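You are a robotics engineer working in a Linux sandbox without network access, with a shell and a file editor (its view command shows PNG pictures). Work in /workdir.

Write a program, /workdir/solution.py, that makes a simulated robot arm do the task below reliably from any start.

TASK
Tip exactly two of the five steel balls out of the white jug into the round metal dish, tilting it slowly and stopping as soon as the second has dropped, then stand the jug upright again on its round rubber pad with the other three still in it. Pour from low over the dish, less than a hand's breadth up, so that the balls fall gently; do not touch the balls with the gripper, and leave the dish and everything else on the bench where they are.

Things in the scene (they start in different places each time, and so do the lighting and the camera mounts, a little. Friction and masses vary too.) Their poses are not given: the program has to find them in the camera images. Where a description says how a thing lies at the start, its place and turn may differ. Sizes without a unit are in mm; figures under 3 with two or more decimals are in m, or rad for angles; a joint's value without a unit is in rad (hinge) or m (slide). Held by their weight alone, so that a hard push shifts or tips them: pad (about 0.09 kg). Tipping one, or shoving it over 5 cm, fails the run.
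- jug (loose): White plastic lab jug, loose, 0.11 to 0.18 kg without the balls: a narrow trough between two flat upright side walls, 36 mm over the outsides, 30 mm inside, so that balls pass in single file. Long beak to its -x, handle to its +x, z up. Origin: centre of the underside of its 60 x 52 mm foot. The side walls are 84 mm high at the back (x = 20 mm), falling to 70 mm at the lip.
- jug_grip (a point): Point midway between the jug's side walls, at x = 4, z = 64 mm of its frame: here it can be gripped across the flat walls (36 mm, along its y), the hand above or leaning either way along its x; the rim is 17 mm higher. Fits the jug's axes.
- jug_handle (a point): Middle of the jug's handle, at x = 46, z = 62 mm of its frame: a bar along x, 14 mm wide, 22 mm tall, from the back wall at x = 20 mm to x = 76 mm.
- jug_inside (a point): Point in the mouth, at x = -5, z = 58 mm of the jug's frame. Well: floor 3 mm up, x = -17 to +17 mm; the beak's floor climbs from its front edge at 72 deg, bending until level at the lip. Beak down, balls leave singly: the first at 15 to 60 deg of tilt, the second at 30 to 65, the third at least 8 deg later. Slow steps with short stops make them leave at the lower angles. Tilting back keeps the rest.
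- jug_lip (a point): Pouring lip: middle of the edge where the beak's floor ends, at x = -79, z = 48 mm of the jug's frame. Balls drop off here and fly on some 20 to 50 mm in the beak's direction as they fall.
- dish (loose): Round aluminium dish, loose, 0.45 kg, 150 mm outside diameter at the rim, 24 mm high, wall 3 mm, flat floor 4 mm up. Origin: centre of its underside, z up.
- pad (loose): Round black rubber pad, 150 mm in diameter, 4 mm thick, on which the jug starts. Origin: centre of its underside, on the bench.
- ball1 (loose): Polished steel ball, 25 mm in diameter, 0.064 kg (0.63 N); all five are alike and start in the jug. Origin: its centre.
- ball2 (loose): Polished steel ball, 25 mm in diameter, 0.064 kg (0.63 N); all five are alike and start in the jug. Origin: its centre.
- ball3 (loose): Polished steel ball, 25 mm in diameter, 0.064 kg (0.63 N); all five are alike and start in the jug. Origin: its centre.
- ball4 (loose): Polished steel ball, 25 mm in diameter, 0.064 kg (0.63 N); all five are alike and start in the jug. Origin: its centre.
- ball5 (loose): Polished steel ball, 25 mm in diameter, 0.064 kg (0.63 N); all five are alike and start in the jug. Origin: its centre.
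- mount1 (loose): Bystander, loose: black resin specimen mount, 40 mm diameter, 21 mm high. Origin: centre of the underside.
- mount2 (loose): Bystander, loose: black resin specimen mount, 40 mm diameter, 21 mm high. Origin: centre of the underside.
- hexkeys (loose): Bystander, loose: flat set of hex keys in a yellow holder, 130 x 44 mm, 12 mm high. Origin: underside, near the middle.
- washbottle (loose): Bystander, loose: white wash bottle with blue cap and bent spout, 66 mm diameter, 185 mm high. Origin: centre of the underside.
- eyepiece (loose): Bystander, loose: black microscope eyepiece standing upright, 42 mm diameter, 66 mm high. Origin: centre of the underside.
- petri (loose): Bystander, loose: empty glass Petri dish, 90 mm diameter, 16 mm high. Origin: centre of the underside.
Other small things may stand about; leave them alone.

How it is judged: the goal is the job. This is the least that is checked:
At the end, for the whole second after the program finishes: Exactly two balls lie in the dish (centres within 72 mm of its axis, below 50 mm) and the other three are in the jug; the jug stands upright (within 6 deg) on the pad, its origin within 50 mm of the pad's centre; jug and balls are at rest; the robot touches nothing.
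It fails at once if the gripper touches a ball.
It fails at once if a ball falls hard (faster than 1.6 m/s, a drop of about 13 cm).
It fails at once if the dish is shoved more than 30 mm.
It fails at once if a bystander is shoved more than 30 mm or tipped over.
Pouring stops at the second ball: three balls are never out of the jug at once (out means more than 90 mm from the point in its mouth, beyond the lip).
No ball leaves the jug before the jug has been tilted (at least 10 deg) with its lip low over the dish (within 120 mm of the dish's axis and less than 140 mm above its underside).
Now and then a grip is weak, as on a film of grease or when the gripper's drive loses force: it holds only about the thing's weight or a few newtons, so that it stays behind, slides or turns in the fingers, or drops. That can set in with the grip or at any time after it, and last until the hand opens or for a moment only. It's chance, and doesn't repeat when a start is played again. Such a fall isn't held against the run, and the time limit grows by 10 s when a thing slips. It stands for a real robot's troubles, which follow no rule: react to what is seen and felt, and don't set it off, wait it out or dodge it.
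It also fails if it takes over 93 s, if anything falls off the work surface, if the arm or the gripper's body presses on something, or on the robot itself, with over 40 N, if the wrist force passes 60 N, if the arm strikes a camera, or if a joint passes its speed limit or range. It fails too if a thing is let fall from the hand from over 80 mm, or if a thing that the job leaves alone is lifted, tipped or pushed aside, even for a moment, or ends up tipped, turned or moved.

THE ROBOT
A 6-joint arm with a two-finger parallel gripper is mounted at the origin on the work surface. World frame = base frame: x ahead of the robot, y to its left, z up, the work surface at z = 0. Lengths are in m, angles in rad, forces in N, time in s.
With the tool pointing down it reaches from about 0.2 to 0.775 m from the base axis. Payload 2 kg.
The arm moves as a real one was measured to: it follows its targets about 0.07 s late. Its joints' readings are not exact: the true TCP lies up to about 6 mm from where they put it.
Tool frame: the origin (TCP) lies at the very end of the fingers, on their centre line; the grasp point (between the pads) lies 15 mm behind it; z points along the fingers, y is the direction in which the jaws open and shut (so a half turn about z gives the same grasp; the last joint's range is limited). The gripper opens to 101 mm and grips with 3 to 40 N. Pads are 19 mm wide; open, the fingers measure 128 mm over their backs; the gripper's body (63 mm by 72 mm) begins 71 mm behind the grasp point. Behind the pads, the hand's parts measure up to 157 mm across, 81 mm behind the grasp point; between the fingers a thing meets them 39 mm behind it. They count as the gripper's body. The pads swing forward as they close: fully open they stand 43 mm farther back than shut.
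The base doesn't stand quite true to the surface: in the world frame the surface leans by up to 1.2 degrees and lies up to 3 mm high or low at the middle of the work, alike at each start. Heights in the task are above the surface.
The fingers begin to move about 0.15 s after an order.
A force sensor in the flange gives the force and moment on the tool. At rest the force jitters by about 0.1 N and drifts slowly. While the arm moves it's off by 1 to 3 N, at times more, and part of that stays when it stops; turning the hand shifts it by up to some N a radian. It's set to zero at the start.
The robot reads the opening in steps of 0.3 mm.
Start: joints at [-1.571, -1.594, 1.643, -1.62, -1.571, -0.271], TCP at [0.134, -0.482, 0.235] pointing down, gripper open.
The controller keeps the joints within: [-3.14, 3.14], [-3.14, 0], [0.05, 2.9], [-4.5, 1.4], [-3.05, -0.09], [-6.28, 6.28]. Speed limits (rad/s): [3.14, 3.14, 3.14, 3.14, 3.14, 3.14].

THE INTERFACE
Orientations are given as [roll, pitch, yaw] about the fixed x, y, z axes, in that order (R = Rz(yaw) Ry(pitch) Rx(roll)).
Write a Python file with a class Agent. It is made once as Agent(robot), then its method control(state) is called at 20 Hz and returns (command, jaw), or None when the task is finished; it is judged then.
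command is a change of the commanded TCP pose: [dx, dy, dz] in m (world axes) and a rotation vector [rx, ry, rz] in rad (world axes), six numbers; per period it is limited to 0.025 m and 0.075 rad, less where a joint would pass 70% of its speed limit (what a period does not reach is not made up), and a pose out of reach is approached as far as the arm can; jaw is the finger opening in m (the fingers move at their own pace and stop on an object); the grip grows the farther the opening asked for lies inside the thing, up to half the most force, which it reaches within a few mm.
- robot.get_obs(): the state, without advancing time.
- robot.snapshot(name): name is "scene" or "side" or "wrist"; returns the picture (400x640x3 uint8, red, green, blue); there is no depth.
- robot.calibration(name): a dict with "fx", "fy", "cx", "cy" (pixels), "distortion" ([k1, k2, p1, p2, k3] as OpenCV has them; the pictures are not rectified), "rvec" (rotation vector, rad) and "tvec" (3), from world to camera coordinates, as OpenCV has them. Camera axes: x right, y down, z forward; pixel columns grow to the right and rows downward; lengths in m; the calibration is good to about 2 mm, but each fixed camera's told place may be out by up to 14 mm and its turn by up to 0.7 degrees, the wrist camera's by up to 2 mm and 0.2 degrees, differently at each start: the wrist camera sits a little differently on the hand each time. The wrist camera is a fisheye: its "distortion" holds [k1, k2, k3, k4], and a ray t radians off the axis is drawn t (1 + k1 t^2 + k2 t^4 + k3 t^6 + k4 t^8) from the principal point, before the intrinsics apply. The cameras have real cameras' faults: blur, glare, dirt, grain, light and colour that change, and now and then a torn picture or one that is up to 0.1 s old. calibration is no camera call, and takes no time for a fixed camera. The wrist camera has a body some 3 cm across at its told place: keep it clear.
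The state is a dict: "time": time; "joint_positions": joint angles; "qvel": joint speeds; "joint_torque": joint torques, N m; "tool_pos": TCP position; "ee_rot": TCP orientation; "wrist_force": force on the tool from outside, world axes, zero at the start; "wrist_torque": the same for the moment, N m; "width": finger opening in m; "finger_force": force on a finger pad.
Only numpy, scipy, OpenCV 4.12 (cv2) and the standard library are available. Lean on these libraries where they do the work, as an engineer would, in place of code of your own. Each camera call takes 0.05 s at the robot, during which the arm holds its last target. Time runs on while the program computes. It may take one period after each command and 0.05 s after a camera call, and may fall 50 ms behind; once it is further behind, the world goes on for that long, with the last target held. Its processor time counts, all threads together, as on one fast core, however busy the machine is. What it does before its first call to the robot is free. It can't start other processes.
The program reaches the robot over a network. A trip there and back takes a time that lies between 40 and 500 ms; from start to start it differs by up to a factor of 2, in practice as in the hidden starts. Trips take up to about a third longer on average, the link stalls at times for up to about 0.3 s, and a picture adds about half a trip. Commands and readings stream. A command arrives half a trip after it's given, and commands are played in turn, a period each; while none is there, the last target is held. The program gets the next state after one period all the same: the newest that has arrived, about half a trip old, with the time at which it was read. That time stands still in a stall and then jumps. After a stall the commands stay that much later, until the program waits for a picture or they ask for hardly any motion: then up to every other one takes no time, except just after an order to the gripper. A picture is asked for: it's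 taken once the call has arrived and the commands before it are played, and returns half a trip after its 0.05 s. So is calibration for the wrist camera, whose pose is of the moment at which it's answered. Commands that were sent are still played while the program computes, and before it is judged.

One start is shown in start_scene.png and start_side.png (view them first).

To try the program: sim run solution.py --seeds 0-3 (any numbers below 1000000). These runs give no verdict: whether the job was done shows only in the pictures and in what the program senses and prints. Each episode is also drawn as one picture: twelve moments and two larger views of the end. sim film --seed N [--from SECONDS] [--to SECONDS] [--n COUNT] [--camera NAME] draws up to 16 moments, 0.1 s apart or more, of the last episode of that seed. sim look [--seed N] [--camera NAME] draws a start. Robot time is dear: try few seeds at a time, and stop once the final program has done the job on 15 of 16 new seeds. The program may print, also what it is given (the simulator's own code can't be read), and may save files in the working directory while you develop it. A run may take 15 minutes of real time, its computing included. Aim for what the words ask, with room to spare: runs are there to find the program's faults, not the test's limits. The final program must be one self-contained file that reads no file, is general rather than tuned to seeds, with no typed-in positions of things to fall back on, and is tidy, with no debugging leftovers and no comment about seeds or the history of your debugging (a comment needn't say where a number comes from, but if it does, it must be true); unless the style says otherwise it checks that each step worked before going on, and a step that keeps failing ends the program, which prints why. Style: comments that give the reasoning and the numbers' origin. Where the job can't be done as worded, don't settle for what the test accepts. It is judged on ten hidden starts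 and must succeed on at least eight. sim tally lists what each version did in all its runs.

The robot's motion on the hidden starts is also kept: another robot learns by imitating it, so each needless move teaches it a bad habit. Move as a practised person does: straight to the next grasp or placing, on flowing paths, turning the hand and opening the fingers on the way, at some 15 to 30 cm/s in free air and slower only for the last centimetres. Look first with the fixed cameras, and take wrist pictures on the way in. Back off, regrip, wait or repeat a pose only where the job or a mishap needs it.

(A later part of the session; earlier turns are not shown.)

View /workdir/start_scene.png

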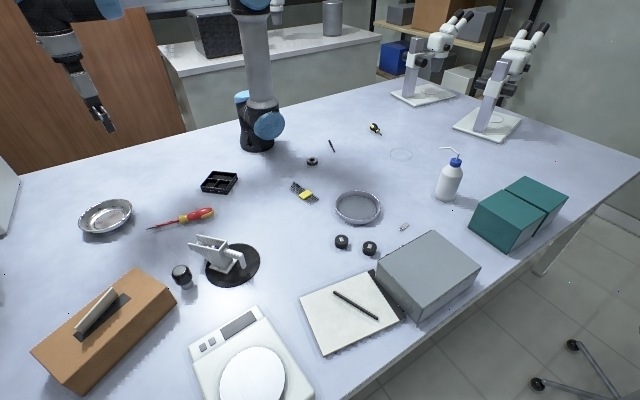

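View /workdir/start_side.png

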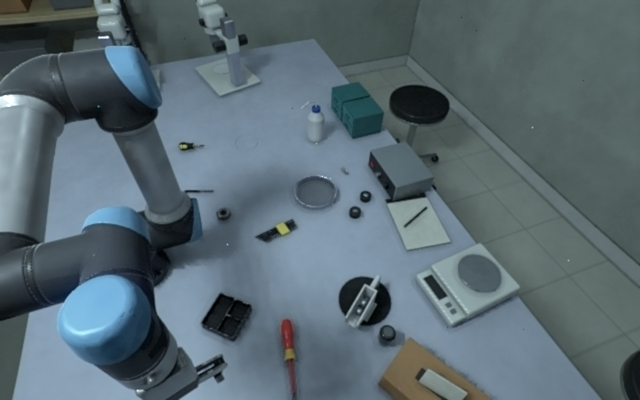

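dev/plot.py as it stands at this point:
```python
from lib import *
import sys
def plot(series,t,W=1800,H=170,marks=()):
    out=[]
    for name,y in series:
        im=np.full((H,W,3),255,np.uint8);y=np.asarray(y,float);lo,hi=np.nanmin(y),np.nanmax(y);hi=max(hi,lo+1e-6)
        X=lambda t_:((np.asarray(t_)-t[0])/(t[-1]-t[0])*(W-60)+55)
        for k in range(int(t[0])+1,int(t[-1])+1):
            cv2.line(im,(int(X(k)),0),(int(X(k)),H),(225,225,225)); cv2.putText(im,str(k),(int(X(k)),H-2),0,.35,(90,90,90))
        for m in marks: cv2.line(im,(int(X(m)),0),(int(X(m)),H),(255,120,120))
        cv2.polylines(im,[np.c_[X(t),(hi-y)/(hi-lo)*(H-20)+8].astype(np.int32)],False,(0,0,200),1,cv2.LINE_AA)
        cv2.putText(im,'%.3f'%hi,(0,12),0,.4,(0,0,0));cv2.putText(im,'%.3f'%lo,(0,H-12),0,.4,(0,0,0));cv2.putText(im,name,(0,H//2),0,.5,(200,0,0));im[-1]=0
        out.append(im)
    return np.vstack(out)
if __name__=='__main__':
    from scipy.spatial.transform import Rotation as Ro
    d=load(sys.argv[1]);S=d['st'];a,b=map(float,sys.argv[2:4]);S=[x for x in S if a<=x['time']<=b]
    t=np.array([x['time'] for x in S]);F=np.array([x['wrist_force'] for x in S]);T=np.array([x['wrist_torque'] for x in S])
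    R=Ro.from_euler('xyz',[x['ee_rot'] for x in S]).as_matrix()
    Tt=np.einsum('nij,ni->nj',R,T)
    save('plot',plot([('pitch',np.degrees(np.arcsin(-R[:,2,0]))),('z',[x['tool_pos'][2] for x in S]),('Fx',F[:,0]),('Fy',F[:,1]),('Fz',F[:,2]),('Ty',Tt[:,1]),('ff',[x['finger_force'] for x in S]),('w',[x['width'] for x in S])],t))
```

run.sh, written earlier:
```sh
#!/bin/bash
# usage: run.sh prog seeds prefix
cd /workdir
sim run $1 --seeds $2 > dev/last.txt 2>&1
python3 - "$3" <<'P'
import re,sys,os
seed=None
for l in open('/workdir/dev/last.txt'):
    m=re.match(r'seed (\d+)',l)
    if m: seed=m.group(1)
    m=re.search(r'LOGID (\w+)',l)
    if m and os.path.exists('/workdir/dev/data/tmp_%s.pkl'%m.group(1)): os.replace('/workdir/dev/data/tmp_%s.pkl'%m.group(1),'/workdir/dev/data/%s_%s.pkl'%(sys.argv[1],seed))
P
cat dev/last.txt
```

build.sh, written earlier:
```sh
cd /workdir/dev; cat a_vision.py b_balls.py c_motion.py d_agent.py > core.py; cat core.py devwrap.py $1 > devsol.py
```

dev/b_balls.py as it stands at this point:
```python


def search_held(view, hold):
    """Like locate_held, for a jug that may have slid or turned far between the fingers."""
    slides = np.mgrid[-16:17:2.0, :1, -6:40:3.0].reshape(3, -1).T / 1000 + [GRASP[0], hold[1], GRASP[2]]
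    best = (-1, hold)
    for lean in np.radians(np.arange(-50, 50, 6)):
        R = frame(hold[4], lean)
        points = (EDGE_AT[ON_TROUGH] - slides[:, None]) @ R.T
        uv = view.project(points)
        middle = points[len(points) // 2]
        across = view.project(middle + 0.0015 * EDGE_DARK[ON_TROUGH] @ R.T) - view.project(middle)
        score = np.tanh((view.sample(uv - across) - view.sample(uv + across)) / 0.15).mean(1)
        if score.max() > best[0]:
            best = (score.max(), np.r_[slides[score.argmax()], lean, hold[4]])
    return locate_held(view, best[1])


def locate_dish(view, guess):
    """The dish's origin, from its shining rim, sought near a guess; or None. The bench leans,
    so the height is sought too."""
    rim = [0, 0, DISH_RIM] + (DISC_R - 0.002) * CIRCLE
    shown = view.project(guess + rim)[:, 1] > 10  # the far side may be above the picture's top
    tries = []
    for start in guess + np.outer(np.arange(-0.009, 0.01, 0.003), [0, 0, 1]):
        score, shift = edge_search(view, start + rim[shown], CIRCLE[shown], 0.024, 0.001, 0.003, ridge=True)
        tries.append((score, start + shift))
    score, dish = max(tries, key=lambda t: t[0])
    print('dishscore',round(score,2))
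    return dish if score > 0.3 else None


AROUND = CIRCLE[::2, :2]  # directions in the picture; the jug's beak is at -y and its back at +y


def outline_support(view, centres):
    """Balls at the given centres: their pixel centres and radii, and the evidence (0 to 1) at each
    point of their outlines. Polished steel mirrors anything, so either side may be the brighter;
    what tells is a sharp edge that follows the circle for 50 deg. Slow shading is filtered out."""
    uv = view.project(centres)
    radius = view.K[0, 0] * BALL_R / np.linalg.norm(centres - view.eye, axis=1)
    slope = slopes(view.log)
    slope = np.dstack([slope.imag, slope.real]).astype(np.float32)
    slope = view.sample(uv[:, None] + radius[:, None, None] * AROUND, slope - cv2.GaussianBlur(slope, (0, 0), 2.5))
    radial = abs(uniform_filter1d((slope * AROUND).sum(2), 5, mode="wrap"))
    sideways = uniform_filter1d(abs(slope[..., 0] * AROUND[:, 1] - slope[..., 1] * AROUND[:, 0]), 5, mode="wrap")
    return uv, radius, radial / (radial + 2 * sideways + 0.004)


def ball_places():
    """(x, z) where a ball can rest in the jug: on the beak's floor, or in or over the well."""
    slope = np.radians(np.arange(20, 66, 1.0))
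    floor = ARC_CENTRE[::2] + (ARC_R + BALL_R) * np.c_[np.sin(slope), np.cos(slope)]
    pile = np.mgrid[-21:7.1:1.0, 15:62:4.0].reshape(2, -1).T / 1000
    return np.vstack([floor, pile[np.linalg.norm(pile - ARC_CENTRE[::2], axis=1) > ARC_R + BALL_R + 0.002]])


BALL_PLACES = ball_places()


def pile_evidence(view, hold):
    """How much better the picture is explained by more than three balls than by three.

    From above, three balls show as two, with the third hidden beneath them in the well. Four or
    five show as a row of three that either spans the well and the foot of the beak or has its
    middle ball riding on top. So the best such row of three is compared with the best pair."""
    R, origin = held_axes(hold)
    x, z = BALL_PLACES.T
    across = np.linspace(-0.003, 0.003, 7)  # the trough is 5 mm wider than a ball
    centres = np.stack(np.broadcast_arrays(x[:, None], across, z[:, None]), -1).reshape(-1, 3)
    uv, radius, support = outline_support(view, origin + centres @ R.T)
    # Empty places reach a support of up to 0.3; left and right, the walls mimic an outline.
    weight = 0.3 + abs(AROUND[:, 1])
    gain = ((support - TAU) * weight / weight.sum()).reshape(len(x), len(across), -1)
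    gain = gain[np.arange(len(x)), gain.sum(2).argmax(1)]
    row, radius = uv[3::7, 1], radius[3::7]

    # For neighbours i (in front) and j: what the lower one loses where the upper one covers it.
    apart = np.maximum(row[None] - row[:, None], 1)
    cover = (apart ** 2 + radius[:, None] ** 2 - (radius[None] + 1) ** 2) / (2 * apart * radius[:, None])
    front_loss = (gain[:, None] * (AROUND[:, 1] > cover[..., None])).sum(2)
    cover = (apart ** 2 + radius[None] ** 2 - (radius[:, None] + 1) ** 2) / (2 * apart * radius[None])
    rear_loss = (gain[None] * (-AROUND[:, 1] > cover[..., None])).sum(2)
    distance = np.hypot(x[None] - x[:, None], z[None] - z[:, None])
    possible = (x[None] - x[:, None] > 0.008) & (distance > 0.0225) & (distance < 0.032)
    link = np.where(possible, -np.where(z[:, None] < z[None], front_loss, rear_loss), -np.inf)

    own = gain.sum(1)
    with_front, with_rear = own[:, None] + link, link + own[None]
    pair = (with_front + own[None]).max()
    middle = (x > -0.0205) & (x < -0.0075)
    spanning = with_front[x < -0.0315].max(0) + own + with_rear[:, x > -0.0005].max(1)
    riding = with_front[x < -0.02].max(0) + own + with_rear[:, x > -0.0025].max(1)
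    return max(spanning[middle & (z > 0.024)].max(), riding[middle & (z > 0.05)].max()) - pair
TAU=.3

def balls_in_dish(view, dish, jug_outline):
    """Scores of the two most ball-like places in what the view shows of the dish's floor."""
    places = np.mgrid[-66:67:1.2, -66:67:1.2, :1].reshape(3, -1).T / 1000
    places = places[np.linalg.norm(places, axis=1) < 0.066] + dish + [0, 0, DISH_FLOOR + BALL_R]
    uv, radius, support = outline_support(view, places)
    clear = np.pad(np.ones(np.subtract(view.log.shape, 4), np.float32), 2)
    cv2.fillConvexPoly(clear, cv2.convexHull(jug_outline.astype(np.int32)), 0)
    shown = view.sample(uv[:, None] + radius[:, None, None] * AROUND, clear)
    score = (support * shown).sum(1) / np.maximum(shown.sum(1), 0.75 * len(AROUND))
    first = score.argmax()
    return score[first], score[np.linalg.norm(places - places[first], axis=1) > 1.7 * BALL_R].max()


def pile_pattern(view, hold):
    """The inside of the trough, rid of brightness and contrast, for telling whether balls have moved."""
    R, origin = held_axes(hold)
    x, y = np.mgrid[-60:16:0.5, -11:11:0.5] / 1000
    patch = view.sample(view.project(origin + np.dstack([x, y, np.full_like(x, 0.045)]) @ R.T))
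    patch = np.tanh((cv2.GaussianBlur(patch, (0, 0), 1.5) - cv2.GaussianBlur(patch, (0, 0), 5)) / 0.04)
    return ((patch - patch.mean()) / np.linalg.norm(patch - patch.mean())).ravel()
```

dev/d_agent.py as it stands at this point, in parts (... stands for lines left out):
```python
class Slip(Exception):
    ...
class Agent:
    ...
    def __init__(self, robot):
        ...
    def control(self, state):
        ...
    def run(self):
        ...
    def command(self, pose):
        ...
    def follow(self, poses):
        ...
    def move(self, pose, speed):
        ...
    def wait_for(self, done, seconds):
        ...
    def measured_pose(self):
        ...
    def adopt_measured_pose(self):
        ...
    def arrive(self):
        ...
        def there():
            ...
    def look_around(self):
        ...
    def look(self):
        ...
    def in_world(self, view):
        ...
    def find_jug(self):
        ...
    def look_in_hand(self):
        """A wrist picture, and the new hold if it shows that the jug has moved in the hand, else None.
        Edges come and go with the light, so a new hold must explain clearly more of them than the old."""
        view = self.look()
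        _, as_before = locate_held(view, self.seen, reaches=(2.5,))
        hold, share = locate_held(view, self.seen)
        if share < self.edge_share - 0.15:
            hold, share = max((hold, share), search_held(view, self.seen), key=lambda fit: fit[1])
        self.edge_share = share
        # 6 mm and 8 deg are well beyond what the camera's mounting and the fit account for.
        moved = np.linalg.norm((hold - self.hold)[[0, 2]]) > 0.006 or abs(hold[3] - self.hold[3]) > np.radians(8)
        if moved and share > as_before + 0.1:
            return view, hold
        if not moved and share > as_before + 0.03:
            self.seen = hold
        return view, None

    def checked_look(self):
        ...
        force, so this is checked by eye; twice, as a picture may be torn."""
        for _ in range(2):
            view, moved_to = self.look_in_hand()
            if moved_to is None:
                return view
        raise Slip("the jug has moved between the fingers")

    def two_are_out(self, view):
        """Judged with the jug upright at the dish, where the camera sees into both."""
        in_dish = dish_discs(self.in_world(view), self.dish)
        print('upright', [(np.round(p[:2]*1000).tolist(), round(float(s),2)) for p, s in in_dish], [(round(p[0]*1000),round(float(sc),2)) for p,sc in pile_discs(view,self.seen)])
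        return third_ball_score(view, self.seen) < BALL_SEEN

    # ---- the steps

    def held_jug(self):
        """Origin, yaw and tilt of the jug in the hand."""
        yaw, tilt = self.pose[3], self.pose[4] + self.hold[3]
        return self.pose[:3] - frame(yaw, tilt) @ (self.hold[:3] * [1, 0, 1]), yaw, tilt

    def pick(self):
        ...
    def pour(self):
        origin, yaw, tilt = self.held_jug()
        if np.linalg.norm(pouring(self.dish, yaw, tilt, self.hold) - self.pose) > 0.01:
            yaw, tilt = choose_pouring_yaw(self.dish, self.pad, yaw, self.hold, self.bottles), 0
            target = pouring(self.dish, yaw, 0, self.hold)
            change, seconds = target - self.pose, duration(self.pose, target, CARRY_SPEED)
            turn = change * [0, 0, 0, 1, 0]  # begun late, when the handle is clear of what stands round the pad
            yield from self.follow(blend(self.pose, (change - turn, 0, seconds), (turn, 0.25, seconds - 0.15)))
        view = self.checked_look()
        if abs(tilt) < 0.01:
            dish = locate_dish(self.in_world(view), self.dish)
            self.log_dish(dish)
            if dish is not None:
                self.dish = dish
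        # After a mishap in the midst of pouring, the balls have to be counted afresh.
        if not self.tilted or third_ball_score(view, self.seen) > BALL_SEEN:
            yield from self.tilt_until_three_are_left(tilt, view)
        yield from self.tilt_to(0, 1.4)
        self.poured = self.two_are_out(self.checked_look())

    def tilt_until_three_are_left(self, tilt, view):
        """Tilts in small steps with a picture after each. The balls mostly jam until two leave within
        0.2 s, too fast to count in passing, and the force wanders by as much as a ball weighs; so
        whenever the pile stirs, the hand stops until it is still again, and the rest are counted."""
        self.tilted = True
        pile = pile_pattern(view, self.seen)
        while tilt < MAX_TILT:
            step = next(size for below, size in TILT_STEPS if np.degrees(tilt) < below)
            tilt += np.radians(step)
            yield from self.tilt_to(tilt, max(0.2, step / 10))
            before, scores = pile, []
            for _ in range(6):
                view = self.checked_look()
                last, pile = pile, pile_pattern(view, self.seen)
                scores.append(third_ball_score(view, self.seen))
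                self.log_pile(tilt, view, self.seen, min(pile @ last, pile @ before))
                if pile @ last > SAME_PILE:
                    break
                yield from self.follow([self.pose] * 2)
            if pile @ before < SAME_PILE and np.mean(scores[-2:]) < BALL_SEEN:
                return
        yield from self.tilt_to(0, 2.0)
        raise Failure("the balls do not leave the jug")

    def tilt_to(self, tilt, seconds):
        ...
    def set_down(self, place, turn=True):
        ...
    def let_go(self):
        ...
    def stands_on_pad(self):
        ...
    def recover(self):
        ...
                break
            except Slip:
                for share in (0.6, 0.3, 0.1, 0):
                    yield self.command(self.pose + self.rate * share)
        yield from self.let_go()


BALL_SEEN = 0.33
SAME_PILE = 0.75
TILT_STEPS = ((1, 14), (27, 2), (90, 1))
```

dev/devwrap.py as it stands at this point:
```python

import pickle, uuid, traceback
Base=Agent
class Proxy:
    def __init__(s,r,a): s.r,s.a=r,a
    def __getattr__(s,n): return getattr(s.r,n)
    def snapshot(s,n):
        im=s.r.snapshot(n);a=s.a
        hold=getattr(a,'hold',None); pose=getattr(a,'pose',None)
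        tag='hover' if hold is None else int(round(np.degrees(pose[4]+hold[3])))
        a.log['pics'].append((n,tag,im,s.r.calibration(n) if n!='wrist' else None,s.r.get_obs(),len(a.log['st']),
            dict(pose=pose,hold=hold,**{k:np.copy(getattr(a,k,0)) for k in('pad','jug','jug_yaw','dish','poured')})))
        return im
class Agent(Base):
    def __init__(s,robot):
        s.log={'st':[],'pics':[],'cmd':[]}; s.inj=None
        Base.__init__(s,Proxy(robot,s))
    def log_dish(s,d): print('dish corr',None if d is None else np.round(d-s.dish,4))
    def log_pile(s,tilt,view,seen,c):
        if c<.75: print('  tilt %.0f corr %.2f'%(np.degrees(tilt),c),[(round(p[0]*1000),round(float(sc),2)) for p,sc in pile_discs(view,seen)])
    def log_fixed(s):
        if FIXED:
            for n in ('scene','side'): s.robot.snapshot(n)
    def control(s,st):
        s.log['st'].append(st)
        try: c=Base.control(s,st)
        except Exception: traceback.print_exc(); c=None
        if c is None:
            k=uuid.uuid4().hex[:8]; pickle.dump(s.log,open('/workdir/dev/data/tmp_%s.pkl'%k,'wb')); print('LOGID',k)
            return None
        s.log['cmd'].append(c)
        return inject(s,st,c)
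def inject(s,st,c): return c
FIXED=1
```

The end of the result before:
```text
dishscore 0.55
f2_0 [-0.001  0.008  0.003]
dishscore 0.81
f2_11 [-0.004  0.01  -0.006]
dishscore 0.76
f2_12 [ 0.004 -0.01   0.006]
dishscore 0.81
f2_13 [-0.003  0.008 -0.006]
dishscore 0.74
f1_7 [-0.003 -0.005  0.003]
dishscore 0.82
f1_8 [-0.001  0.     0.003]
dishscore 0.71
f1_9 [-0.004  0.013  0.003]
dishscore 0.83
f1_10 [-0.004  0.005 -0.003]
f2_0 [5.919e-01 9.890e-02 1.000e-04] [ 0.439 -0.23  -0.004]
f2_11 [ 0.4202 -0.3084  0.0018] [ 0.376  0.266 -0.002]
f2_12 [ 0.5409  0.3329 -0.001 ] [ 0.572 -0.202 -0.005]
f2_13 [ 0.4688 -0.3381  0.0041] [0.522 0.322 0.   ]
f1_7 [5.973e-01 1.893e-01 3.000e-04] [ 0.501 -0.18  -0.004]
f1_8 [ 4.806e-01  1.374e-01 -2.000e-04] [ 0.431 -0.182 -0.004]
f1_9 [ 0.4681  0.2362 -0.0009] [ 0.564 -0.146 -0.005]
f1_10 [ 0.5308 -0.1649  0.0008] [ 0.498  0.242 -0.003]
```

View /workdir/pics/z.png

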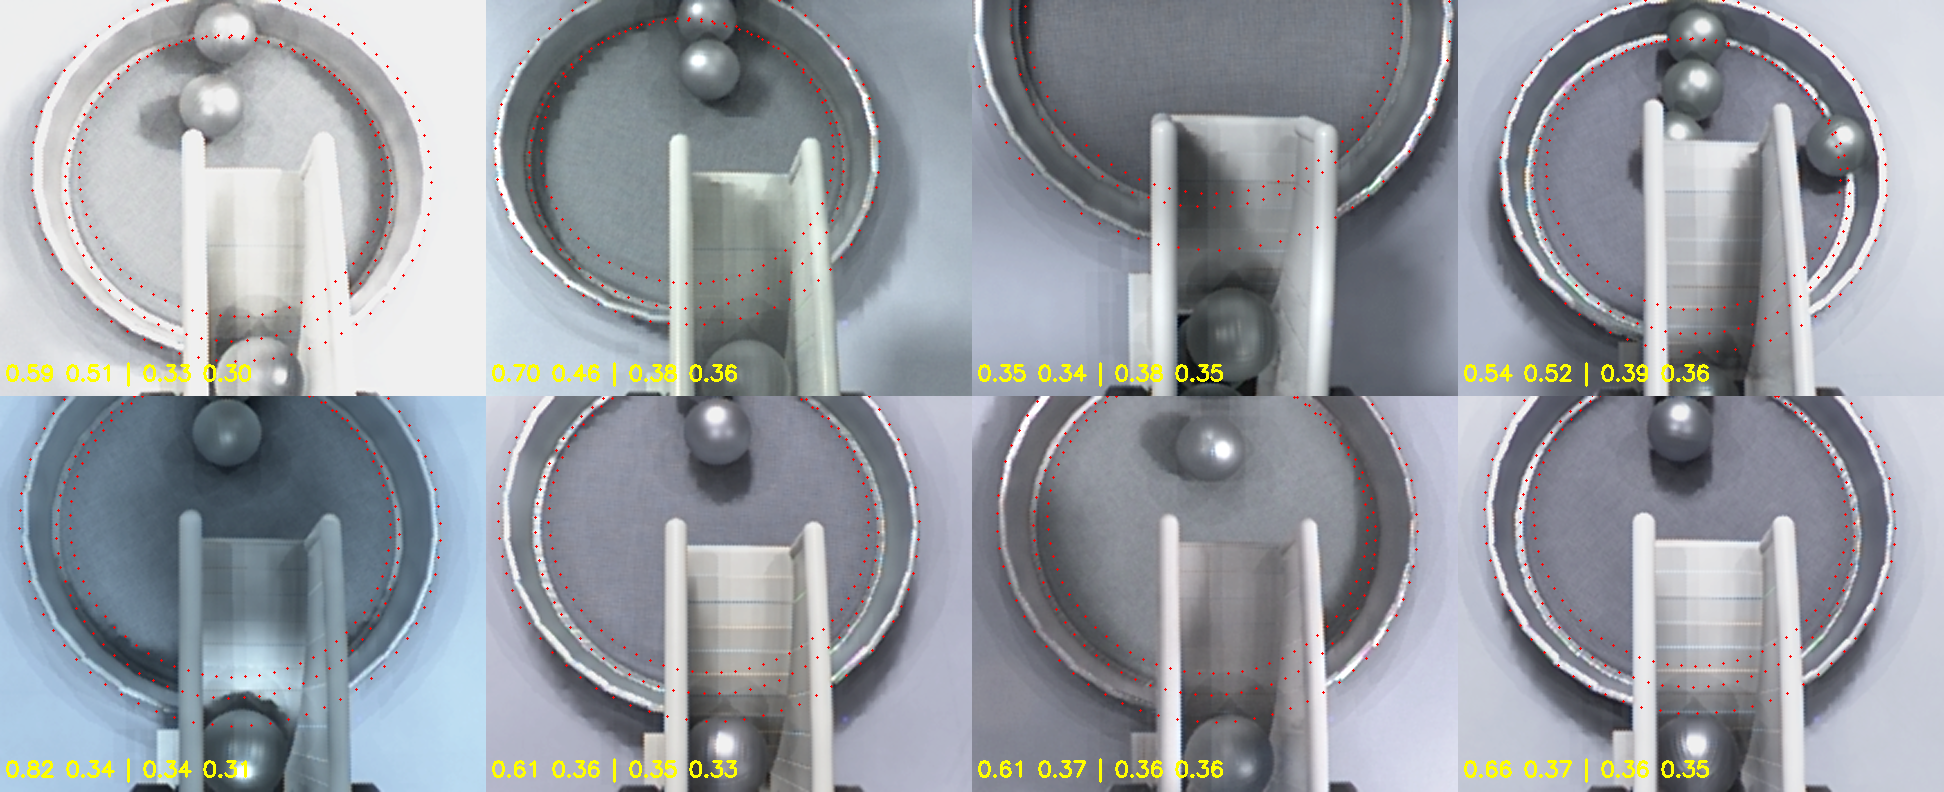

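```bash
cd /workdir/dev; python3 - <<'E'
s=open('b_balls.py').read()
s=s.replace("(support - TAU)","(support - 0.3)").replace("TAU=.3\n","\n")
s=s.replace('"""Scores of the two most ball-like places in what the view shows of the dish\'s floor."""','"""How many balls, up to two, the view shows in the dish; the beak may hide others."""')
s=s.replace("    return score[first], score[np.linalg.norm(places - places[first], axis=1) > 1.7 * BALL_R].max()",
"    second = score[np.linalg.norm(places - places[first], axis=1) > 1.7 * BALL_R].max()\n    print('dishballs',score[first].round(2),second.round(2))\n    return int(score[first] > 0.43) + int(second > 0.43)  # an empty dish scores up to 0.39")
open('b_balls.py','w').write(s)
s=open('d_agent.py').read()
a=s.index('    def two_are_out');b=s.index('    # ---- the steps')
s=s[:a]+'''    def two_are_out(self, view):
        """Judged at the dish, where the camera sees into both it and the jug."""
        R, origin = held_axes(self.seen)
        outline = view.project(origin + SOLIDS[:5].reshape(-1, 3) @ R.T)
        print('evidence',round(pile_evidence(view, self.seen),2))
        return (balls_in_dish(self.in_world(view), self.dish, outline) == 2
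                or pile_evidence(view, self.seen) < LARGE_PILE)

'''+s[b:]
s=s.replace('''        if share < self.edge_share - 0.15:
            hold, share = max((hold, share), search_held(view, self.seen), key=lambda fit: fit[1])
''','''        if share < self.edge_share - 0.15:
            far_hold, far_share = search_held(view, self.seen)
            if far_share > share + 0.1:
                hold, share = far_hold, far_share
''')
a=s.index('        # After a mishap in the midst');b=s.index('    def tilt_until')
s=s[:a]+'''        # After a mishap in the midst of pouring, the balls have to be counted afresh.
        self.poured = self.tilted and self.two_are_out(view)
        if not self.poured:
            yield from self.tilt_until_three_are_left(tilt, view)
        if self.held_jug()[2] > 0.01:
            yield from self.tilt_to(0, 1.4)
            self.poured = self.two_are_out(self.checked_look())

'''+s[b:]
a=s.index('        pile = pile_pattern(view, self.seen)\n        while');b=s.index('        yield from self.tilt_to(0, 2.0)')
s=s[:a]+'''        pile, evidence = pile_pattern(view, self.seen), [LARGE_PILE]
        while tilt < MAX_TILT:
            before, weight = pile, -self.robot.get_obs()["wrist_force"][2]
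            step = next(size for below, size in TILT_STEPS if np.degrees(tilt) < below)
            tilt += np.radians(step)
            yield from self.tilt_to(tilt, max(0.2, step / 10))
            for _ in range(6):
                view = self.checked_look()
                last, pile = pile, pile_pattern(view, self.seen)
                evidence.append(pile_evidence(view, self.seen))
                self.log_pile(tilt, evidence[-1], pile @ last, pile @ before, weight + self.robot.get_obs()["wrist_force"][2])
                if pile @ last > SAME_PILE:
                    break
                yield from self.follow([self.pose])
            # Stopping too soon can be mended and a third ball cannot, so after a stir, going on takes
            # both a pile that looks large and less than a ball and a half of weight lost.
            if pile @ before < SAME_PILE:
                lost = weight + self.robot.get_obs()["wrist_force"][2]
                if np.mean(evidence[-2:]) < LARGE_PILE or lost > 1.5 * BALL_WEIGHT:
                    return
            elif max(evidence[-2:]) < -LARGE_PILE:
                return
'''+s[b:]
s=s.replace("BALL_SEEN = 0.33\n","LARGE_PILE = 0.05\nBALL_WEIGHT = 0.63\n")
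open('d_agent.py','w').write(s)
s=open('devwrap.py').read()
a=s.index('    def log_pile');b=s.index('    def control')
s=s[:a]+'''    def log_pile(s,tilt,e,c1,c2,w):
        if min(c1,c2)<.75 or e<.08: print('  tilt %.0f ev %.2f corr %.2f %.2f lost %.2f'%(np.degrees(tilt),e,c1,c2,w))
'''+s[b:]
open('devwrap.py','w').write(s)
E
cat > mkinj.py <<'E'
import sys
cond={'carry':"not s.tilted and np.linalg.norm(s.pose[:2]-s.pad[:2])>0.45*np.linalg.norm(s.dish[:2]-s.pad[:2])",
'tilt20':"s.pose[4]+s.hold[3]>np.radians(20)",'tilt33':"s.pose[4]+s.hold[3]>np.radians(32.5)",
'back':"s.poured and np.linalg.norm(s.pose[:2]-s.pad[:2])<0.5*np.linalg.norm(s.dish[:2]-s.pad[:2])",
'untilt':"s.tilted and s.rate[4]<-0.01",'lift':"True"}[sys.argv[1]]
open('inj.py','w').write('''
def inject(s,st,c):
    if s.inj is None and s.hold is not None and (%s): s.inj=st['time']; print('INJECT',s.inj)
    if s.inj is not None and st['time']<s.inj+%s and c[1]<.03: return c[0],0.0362
    return c
'''%(cond,sys.argv[2]))
E
for m in "carry 14" "tilt20 15" "tilt33 16" "back 17"; do set -- $m; python3 mkinj.py $1 0.5; bash build.sh inj.py; ./run.sh dev/devsol.py $2 inj | grep -v "^1 run"; done
```

```text
seed 14: ran (15.45 s, 0.5 s of it while the program computed)
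  peaks (forces smoothed over 0.04 s; joint_speed as a share of its limit): {'wrist_N': 5.06, 'joint_speed': 0.7}
  printed:
    jugshare 0.95
    INJECT 7.8917
    Slip at 8.1 s: the grip fell to 7 N
    recover [-0.01345808 -0.00192608  0.07326446  0.769275   -0.03915747] 0.5111111111111111 0.036047 0.0
    recover None 0.5777777777777777 0.020097 0.0
    Giving up at 14.1 s: the arm does not reach its target
    LOGID 777d572b
seed 14 drawn, picture: /workdir/pics/film_61_14.png
seed 15: ran (21.93 s, 1.06 s of it while the program computed)
  peaks (forces smoothed over 0.04 s; joint_speed as a share of its limit): {'wrist_N': 5.39, 'joint_speed': 0.69}
  printed:
    jugshare 0.95
    dishscore 0.81
    dish corr [-0.002 -0.002  0.006]
    INJECT 12.7833
      tilt 22 ev 0.14 corr 0.29 0.29 lost 3.96
      tilt 22 ev 0.01 corr 0.10 -0.01 lost 4.17
    Slip at 13.4 s: the grip fell to 0 N
    recover [ 0.00163462  0.00247642  0.09702811  0.85196172 -0.08294   ] 0.6333333333333333 0.020097 0.0
    Giving up at 20.6 s: the arm does not reach its target
    LOGID 9471c353
seed 15 drawn, picture: /workdir/pics/film_62_15.png
seed 16: ran (37.07 s, 2.37 s of it while the program computed)
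  peaks (forces smoothed over 0.04 s; joint_speed as a share of its limit): {'wrist_N': 14.06, 'joint_speed': 0.55}
  printed:
    jugshare 0.96
    dishscore 0.76
    dish corr [ 0.     0.011 -0.003]
    INJECT 13.9167
    Slip at 14.2 s: the grip fell to 0 N
    recover [-1.16472612e-02  5.03453854e-04  8.08456114e-02  6.73821606e-01
     -3.21910376e-03] 0.5444444444444444 0.036047 0.0
    recover None 0.5444444444444444 0.020097 0.0
    jugshare 0.93
    jugshare 0.89
    Slip at 20.0 s: the grip fell to 5 N
    recover None 0.8222222222222222 0.035409 27.303812205791473
    dishscore 0.78
    dish corr [0. 0. 0.]
    evidence 0.18
    dishballs 0.35 0.34
      tilt 39 ev 0.17 corr 0.44 0.44 lost 0.23
      tilt 39 ev -0.05 corr 0.63 0.39 lost 0.96
      tilt 39 ev -0.09 corr 0.95 0.38 lost 0.77
    evidence -0.07
    dishballs 0.66 0.6
    jugshare 0.95
    Done at 35.6 s
    LOGID 878eb94f
seed 16 drawn, picture: /workdir/pics/film_63_16.png
seed 17: ran (33.14 s, 1.33 s of it while the program computed)
  peaks (forces smoothed over 0.04 s; joint_speed as a share of its limit): {'wrist_N': 5.1, 'joint_speed': 0.52}
  printed:
    jugshare 0.95
    dishscore 0.85
    dish corr [-0.004 -0.006  0.003]
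      tilt 36 ev 0.20 corr 0.32 0.32 lost -0.25
      tilt 36 ev -0.01 corr 0.27 0.28 lost 0.49
      tilt 36 ev -0.08 corr 0.21 0.09 lost 0.60
      tilt 36 ev -0.24 corr 0.42 0.02 lost 0.68
      tilt 36 ev -0.21 corr 0.99 0.02 lost 0.77
    evidence -0.24
    dishballs 0.69 0.66
    INJECT 20.3333
    Slip at 20.6 s: the grip fell to 0 N
    recover None 0.3111111111111111 0.036047 0.0
    recover [-0.01569168 -0.00138666  0.05804022  0.07004768  0.03229027] 0.4222222222222222 0.020097 0.0
    jugshare 0.89
    jugshare 0.95
    jugshare 0.92
    Done at 31.6 s
    LOGID bb5dacb5
seed 17 drawn, picture: /workdir/pics/film_64_17.png
```

```bash
cd /workdir; sim film --seed 14 --from 7.9 --to 10.2 --n 12 --camera wrist; sim film --seed 15 --from 12.8 --to 14.5 --n 12 --camera wrist; sim film --seed 16 --from 14 --to 21 --n 16 --camera wrist;  sim film --seed 17 --from 20.3 --to 26 --n 16 --camera wrist
```

View /workdir/pics/film_61_14.png

View /workdir/pics/film_62_15.png

```text
picture: /workdir/pics/part_0_14.png
picture: /workdir/pics/part_1_15.png
picture: /workdir/pics/part_2_16.png
picture: /workdir/pics/part_3_17.png
```

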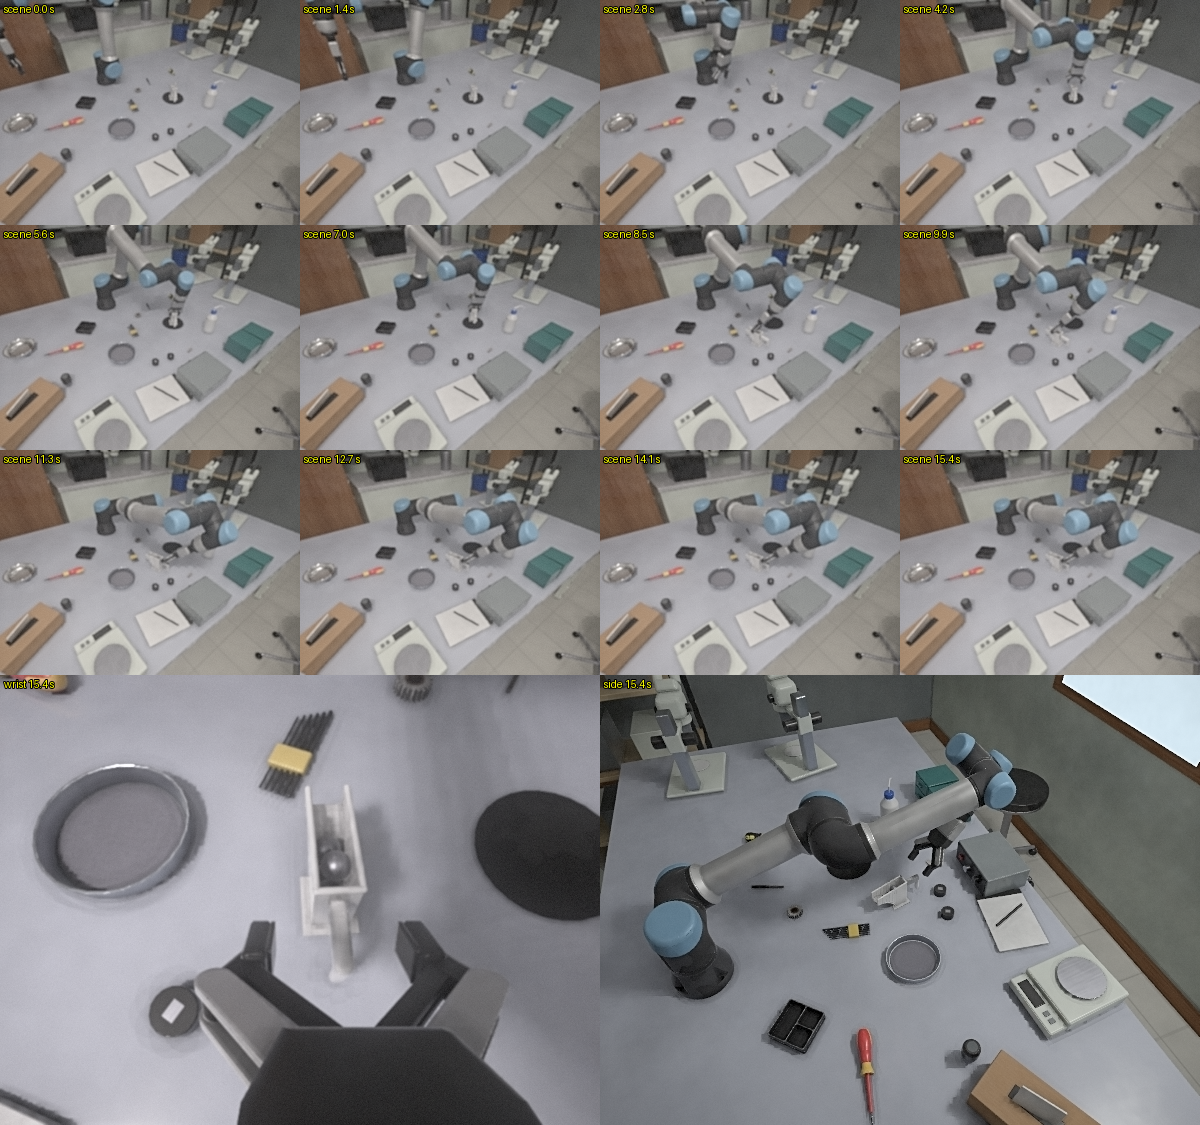

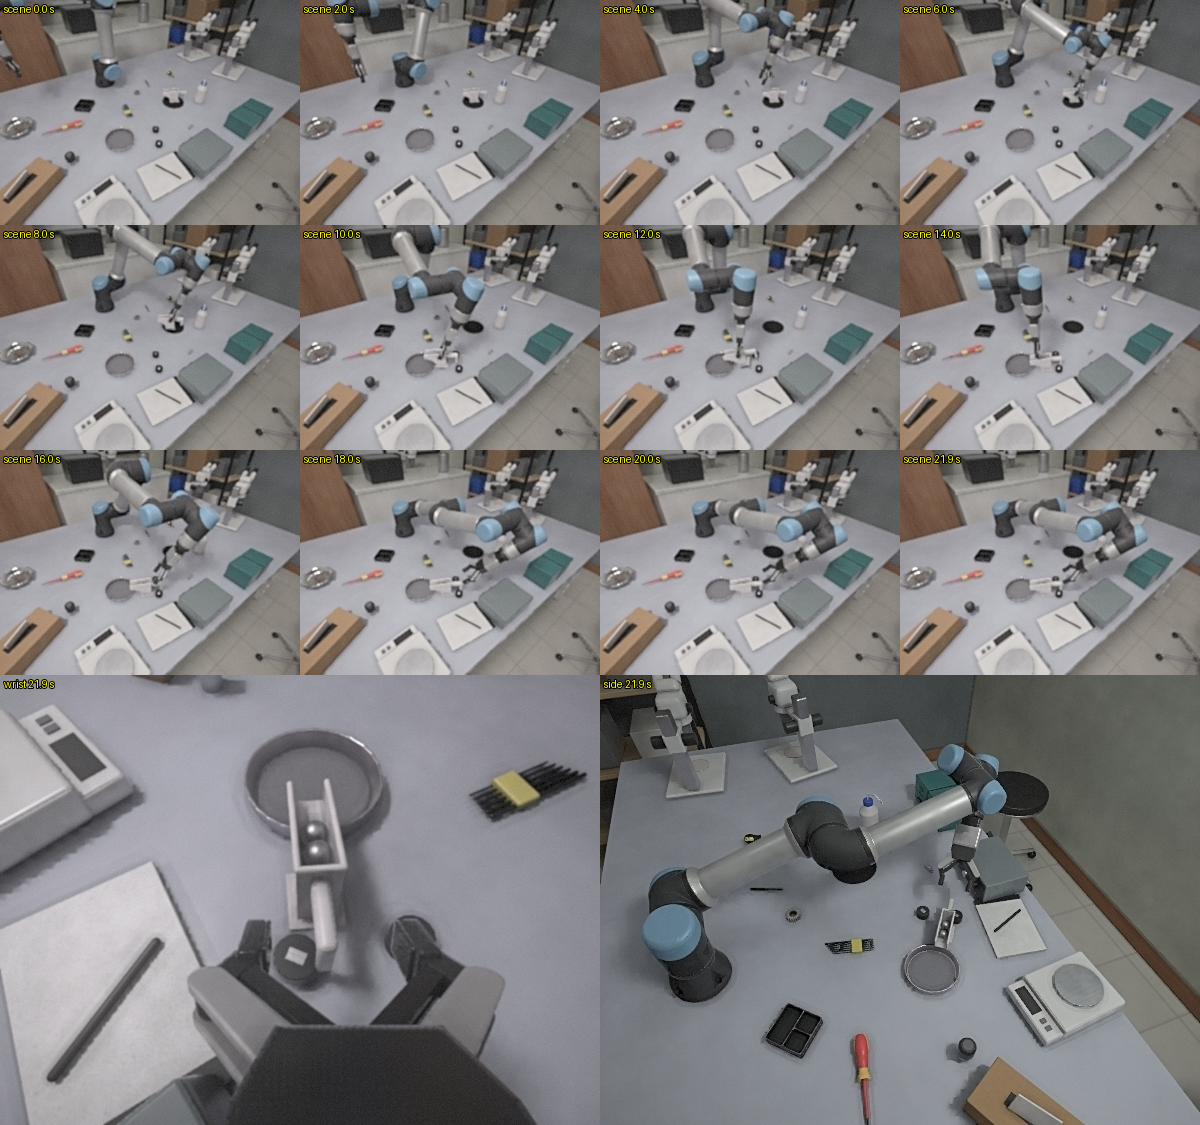

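View /workdir/pics/part_0_14.png

View /workdir/pics/part_2_16.png

```bash
cd /workdir/dev; python3 plot.py inj_16 13 23
```

View /workdir/pics/plot.png

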